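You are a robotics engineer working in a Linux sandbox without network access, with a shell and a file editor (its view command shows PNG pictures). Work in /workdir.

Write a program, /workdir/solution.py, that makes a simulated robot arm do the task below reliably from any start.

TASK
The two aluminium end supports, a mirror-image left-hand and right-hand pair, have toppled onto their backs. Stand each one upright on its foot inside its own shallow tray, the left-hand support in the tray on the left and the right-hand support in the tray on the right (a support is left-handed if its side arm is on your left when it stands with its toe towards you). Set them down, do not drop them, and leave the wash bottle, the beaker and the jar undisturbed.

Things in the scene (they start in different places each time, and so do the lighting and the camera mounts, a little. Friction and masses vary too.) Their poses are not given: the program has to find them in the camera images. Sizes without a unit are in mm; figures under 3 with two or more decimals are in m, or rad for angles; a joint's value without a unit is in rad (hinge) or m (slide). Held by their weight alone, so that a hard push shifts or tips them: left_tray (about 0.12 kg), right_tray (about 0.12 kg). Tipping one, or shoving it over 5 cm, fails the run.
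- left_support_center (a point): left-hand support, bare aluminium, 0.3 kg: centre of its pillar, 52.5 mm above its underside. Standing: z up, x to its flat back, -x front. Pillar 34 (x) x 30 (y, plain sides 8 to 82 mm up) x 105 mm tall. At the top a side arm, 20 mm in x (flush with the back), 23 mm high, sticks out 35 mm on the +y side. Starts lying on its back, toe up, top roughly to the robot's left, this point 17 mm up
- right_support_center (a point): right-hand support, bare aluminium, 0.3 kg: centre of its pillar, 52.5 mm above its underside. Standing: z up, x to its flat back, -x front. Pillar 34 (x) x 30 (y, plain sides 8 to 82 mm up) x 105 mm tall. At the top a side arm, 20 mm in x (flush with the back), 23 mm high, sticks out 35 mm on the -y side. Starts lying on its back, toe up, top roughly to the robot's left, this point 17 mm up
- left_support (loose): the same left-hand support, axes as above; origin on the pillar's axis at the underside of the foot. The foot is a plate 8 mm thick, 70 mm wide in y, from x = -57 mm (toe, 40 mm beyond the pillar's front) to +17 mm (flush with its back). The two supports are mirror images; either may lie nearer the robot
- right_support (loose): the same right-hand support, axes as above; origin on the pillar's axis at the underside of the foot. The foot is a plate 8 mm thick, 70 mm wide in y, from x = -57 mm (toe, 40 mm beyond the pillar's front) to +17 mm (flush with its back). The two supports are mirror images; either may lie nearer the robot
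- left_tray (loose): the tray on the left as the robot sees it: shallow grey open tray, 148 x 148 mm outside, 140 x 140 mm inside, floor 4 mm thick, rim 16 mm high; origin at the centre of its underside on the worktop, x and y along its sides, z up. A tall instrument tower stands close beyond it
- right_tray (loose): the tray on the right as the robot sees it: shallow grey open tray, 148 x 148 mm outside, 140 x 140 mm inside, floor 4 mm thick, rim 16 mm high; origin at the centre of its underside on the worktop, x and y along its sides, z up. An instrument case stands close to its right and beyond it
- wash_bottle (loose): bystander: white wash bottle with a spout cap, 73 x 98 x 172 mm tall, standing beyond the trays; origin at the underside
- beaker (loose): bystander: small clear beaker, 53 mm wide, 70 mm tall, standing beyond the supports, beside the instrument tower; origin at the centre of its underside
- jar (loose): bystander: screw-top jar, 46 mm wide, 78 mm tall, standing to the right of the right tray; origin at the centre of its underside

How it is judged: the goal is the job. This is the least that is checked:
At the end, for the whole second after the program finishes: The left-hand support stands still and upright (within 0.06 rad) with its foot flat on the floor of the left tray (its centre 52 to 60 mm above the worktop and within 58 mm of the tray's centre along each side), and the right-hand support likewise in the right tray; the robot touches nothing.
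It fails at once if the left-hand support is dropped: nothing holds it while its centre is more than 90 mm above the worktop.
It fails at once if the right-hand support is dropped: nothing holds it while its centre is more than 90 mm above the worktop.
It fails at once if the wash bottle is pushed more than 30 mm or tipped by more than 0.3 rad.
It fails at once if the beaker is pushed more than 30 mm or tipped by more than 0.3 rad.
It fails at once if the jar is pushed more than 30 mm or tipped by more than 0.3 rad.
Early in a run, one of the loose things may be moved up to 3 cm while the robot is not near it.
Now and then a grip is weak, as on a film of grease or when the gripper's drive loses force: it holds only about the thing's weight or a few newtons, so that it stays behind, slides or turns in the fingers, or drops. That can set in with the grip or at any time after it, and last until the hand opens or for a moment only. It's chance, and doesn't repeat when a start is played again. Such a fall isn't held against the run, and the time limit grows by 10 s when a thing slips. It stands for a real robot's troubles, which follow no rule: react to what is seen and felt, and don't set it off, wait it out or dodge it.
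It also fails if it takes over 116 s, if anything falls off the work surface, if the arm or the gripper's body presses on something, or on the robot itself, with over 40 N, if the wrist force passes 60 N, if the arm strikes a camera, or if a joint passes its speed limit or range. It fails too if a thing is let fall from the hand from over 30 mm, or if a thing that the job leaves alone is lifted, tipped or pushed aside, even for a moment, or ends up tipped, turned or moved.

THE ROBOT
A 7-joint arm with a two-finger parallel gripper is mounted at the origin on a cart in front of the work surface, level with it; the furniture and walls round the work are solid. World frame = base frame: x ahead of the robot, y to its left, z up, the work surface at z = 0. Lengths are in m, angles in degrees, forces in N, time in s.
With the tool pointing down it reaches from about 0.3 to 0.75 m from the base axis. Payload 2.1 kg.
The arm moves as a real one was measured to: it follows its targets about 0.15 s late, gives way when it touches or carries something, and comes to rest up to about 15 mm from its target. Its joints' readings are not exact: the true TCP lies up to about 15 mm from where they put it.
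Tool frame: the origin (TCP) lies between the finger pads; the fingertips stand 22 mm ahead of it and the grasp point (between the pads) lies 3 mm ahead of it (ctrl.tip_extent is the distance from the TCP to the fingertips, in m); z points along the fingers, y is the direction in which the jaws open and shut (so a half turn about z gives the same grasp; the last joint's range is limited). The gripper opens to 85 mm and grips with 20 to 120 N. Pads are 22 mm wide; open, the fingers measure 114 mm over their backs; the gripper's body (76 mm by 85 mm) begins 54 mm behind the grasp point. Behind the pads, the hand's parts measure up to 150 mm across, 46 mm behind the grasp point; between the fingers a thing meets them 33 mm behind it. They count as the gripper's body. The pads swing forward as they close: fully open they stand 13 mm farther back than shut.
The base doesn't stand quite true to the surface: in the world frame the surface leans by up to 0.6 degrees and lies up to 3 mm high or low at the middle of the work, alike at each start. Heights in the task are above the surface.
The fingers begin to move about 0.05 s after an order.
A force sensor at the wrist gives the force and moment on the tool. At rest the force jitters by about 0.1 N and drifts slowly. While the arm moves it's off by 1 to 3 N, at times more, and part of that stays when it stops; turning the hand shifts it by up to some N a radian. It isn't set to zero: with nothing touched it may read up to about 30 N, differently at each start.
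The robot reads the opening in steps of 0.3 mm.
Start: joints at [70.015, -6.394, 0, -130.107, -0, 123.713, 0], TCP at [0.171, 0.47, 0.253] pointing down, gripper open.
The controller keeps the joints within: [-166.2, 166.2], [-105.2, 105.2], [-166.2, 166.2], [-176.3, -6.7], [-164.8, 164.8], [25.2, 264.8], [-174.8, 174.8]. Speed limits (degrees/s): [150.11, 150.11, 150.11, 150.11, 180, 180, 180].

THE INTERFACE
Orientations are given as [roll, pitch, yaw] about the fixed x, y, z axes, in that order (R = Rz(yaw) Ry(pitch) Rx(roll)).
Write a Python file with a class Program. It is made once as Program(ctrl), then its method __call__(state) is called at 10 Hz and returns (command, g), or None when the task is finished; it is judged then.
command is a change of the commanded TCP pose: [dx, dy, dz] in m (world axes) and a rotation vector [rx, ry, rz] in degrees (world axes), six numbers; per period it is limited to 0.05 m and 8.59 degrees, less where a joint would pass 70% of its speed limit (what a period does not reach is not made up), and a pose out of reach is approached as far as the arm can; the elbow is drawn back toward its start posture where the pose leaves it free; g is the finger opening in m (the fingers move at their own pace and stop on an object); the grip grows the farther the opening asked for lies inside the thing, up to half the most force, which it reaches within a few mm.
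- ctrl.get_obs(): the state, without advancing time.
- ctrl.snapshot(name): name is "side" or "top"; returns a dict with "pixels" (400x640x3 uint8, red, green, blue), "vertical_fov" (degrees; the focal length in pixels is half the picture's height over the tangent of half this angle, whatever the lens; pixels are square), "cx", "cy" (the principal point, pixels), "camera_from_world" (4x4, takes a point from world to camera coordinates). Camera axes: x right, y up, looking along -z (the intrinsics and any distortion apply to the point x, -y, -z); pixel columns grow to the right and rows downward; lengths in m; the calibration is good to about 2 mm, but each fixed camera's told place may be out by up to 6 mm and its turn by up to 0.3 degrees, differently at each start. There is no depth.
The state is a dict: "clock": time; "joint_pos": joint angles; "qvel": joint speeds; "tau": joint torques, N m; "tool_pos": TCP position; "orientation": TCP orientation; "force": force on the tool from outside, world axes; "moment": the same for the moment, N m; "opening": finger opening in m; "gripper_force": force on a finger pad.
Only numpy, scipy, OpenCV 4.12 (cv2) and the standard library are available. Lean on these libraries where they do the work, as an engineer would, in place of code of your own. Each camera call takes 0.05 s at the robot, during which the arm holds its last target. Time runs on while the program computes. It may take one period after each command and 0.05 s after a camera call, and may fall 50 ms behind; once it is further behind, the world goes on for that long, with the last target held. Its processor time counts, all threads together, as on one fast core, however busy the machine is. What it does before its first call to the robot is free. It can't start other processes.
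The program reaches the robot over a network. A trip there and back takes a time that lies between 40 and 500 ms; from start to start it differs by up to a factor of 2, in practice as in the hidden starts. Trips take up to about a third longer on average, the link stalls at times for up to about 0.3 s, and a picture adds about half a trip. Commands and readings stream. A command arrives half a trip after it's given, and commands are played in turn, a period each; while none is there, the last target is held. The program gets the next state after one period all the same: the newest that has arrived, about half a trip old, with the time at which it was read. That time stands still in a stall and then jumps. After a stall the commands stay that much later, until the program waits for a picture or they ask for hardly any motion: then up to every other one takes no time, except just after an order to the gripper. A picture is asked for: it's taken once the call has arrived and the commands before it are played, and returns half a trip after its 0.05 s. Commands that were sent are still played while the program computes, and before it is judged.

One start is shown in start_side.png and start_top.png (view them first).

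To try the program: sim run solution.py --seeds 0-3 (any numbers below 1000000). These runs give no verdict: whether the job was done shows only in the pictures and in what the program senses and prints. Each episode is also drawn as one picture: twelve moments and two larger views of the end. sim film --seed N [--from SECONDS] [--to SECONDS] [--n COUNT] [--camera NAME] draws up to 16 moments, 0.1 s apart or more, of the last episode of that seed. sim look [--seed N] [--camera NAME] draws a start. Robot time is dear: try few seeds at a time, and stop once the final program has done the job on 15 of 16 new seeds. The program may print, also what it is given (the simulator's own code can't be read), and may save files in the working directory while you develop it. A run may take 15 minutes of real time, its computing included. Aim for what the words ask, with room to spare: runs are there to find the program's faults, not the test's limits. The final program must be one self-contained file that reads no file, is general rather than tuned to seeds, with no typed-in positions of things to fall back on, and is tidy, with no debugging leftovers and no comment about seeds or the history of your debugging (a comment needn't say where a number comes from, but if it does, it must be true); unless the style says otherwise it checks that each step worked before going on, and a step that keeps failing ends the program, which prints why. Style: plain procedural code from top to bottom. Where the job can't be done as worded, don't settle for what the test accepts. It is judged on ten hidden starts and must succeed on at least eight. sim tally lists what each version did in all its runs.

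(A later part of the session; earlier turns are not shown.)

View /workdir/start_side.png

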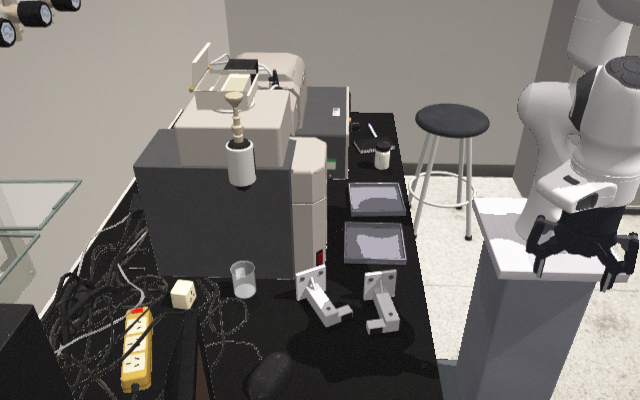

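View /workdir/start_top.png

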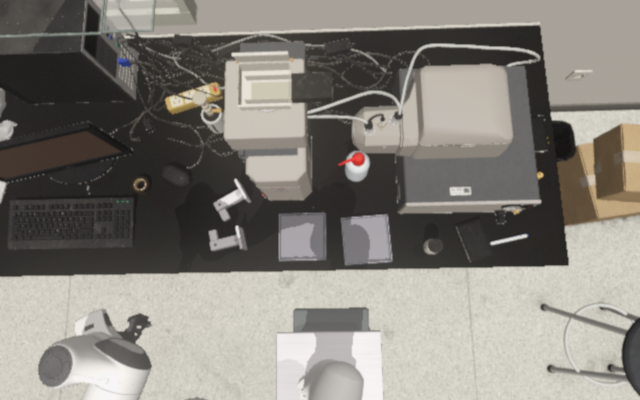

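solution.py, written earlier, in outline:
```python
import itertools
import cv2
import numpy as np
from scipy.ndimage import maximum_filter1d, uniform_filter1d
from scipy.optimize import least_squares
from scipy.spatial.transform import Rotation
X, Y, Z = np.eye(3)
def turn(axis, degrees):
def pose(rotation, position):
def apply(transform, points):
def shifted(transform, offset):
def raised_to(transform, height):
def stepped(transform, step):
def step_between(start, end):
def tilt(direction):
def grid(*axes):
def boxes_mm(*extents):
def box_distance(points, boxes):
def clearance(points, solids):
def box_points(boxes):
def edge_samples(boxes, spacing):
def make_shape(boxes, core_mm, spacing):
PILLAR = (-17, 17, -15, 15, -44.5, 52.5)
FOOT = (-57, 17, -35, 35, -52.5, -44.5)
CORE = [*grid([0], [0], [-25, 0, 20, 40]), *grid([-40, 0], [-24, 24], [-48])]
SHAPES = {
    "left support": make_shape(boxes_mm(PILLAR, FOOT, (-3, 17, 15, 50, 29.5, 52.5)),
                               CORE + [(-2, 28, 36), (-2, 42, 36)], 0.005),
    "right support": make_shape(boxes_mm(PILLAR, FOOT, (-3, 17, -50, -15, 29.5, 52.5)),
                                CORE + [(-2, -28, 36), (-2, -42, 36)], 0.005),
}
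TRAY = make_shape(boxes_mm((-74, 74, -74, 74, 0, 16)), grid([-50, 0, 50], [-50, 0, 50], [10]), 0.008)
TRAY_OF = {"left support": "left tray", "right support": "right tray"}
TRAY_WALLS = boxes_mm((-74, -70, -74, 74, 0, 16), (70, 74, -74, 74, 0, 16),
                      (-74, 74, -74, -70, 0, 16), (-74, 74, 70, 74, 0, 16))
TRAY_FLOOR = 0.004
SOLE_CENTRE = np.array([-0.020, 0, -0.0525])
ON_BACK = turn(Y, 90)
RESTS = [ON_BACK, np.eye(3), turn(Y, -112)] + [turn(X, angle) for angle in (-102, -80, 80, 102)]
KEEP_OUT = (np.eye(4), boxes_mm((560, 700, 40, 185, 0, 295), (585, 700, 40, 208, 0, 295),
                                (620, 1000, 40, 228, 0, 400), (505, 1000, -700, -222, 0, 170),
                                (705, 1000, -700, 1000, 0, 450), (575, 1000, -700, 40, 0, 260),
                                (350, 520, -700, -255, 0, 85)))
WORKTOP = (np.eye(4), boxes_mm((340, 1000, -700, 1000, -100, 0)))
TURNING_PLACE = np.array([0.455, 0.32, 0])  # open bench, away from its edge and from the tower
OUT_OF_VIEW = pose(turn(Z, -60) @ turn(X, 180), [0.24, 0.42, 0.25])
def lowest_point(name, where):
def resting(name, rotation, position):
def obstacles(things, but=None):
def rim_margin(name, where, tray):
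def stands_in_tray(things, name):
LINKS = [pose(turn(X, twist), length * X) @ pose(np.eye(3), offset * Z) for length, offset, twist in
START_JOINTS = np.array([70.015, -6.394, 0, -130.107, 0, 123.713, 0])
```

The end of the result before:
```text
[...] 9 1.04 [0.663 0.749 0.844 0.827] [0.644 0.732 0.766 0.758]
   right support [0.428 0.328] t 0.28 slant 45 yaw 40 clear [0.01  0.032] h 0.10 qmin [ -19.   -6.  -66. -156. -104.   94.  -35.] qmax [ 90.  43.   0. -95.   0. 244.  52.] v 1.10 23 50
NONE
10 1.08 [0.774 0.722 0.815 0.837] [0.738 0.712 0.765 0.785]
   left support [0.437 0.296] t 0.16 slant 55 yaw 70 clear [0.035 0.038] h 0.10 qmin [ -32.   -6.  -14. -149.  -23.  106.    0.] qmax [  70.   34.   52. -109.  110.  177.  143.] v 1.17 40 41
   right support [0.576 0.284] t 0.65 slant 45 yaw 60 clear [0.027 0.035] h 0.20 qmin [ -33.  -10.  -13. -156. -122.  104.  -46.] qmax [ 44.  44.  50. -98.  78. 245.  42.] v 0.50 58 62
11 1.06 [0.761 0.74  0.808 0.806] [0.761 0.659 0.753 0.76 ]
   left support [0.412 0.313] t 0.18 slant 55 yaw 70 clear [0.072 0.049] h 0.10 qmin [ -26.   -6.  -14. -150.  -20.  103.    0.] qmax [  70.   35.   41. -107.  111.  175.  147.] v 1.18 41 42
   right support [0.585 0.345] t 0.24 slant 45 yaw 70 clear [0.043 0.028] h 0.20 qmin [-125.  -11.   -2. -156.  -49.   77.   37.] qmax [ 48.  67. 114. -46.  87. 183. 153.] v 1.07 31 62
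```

```bash
cd /workdir; cat > dev/t3.py <<'E'
import sys;sys.path.insert(0,'.')
from solution import *
np.set_printoptions(precision=3,suppress=True)
def tool(lean,tl,flip,p): return pose(turn(Z,lean)@turn(Y,tl)@turn(X,180)@turn(Z,flip),p)
for p in([.455,.32,.11],[.48,.32,.11],[.45,.09,.09],[.43,.09,.09],[.45,.09,.2],[.45,-.11,.09]):
  for tl in (45,55,62):
    o=[]
    for l in(-80,-90,-100,-110,-120,-130):
        q=np.array([0,20,0,-130,50,110,30.]);T=[from_coordinates(x) for x in smooth_path([link_frames(q)[-1],tool(-80,tl,0,p),tool(l,tl,0,p)])]
        Q=follow(q,T+T[-1:]*40);o.append('%4d %4d %4d %4d'%tuple(Q[-1][[0,2,4,5]]))
    print(p,tl,' |'.join(o))
E
python3 dev/t3.py
```

```text
[0.455, 0.32, 0.11] 45   10   12   66  135 |  14   10   77  141 |  19    8   90  147 |  26    4  104  153 |  35   -1  120  158 |  49  -12  137  163
[0.455, 0.32, 0.11] 55    4   14   72  127 |   8   11   85  132 |  14    8   99  137 |  21    5  115  142 |  28    1  131  146 |  36   -3  149  150
[0.455, 0.32, 0.11] 62    0   16   75  122 |   3   13   89  126 |   9   10  103  130 |  15    7  118  133 |  22    4  135  137 |  28    1  152  139
[0.48, 0.32, 0.11] 45    8   13   63  134 |  11   12   74  141 |  16    9   86  147 |  23    5  100  153 |  33    0  115  158 |  47  -12  132  162
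[0.48, 0.32, 0.11] 55    2   15   69  127 |   6   13   82  132 |  11   10   96  137 |  18    6  111  142 |  27    1  128  147 |  36   -5  145  150
[0.48, 0.32, 0.11] 62   -2   17   72  122 |   1   15   86  127 |   6   12  100  131 |  13    8  116  134 |  20    4  132  137 |  28    0  149  140
[0.45, 0.09, 0.09] 45  -13    6   50  122 | -11    5   59  127 |  -9    4   69  132 |  -5    3   80  137 |  -2    2   93  142 |   2    1  107  147
[0.45, 0.09, 0.09] 55  -20    9   52  113 | -19    8   62  118 | -17    7   73  123 | -13    5   85  127 |  -9    3   98  131 |  -5    2  112  135
[0.45, 0.09, 0.09] 62  -25   12   53  108 | -25   11   63  113 | -23    9   74  117 | -20    8   86  120 | -16    6   99  123 | -11    4  114  126
[0.43, 0.09, 0.09] 45  -12    5   51  122 | -10    4   60  127 |  -8    3   70  132 |  -4    2   81  137 |  -1    1   94  142 |   2    1  108  147
[0.43, 0.09, 0.09] 55  -19    8   53  114 | -18    7   63  118 | -16    5   73  122 | -13    4   85  126 |  -9    2   98  130 |  -4    1  113  134
[0.43, 0.09, 0.09] 62  -24   11   53  108 | -24   10   63  113 | -22    8   74  116 | -19    6   86  120 | -15    4   99  122 | -11    3  114  125
[0.45, 0.09, 0.2] 45   -7    0   46  111 |  -5   -2   52  117 |  -2   -3   58  124 |   1   -5   65  132 |   4   -5   72  141 |   7   -3   82  150
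[0.45, 0.09, 0.2] 55  -14    2   51  103 | -12    0   58  109 |  -8   -2   65  116 |  -5   -4   74  123 |  -1   -4   84  132 |   1   -2   96  140
[0.45, 0.09, 0.2] 62  -19    5   53   98 | -17    2   61  103 | -14    0   69  110 |  -9   -2   78  117 |  -5   -4   89  124 |  -2   -2  102  132
[0.45, -0.11, 0.09] 45  -35    6   32  109 | -36    6   39  114 | -37    6   46  119 | -36    5   55  124 | -34    4   64  129 | -31    2   74  134
[0.45, -0.11, 0.09] 55  -41    9   33  100 | -43   10   40  105 | -44    9   48  111 | -44    8   57  116 | -42    7   67  120 | -39    5   78  125
[0.45, -0.11, 0.09] 62  -45   12   33   94 | -48   12   40  100 | -49   12   48  106 | -50   11   58  110 | -48   10   68  115 | -46    8   80  119
```

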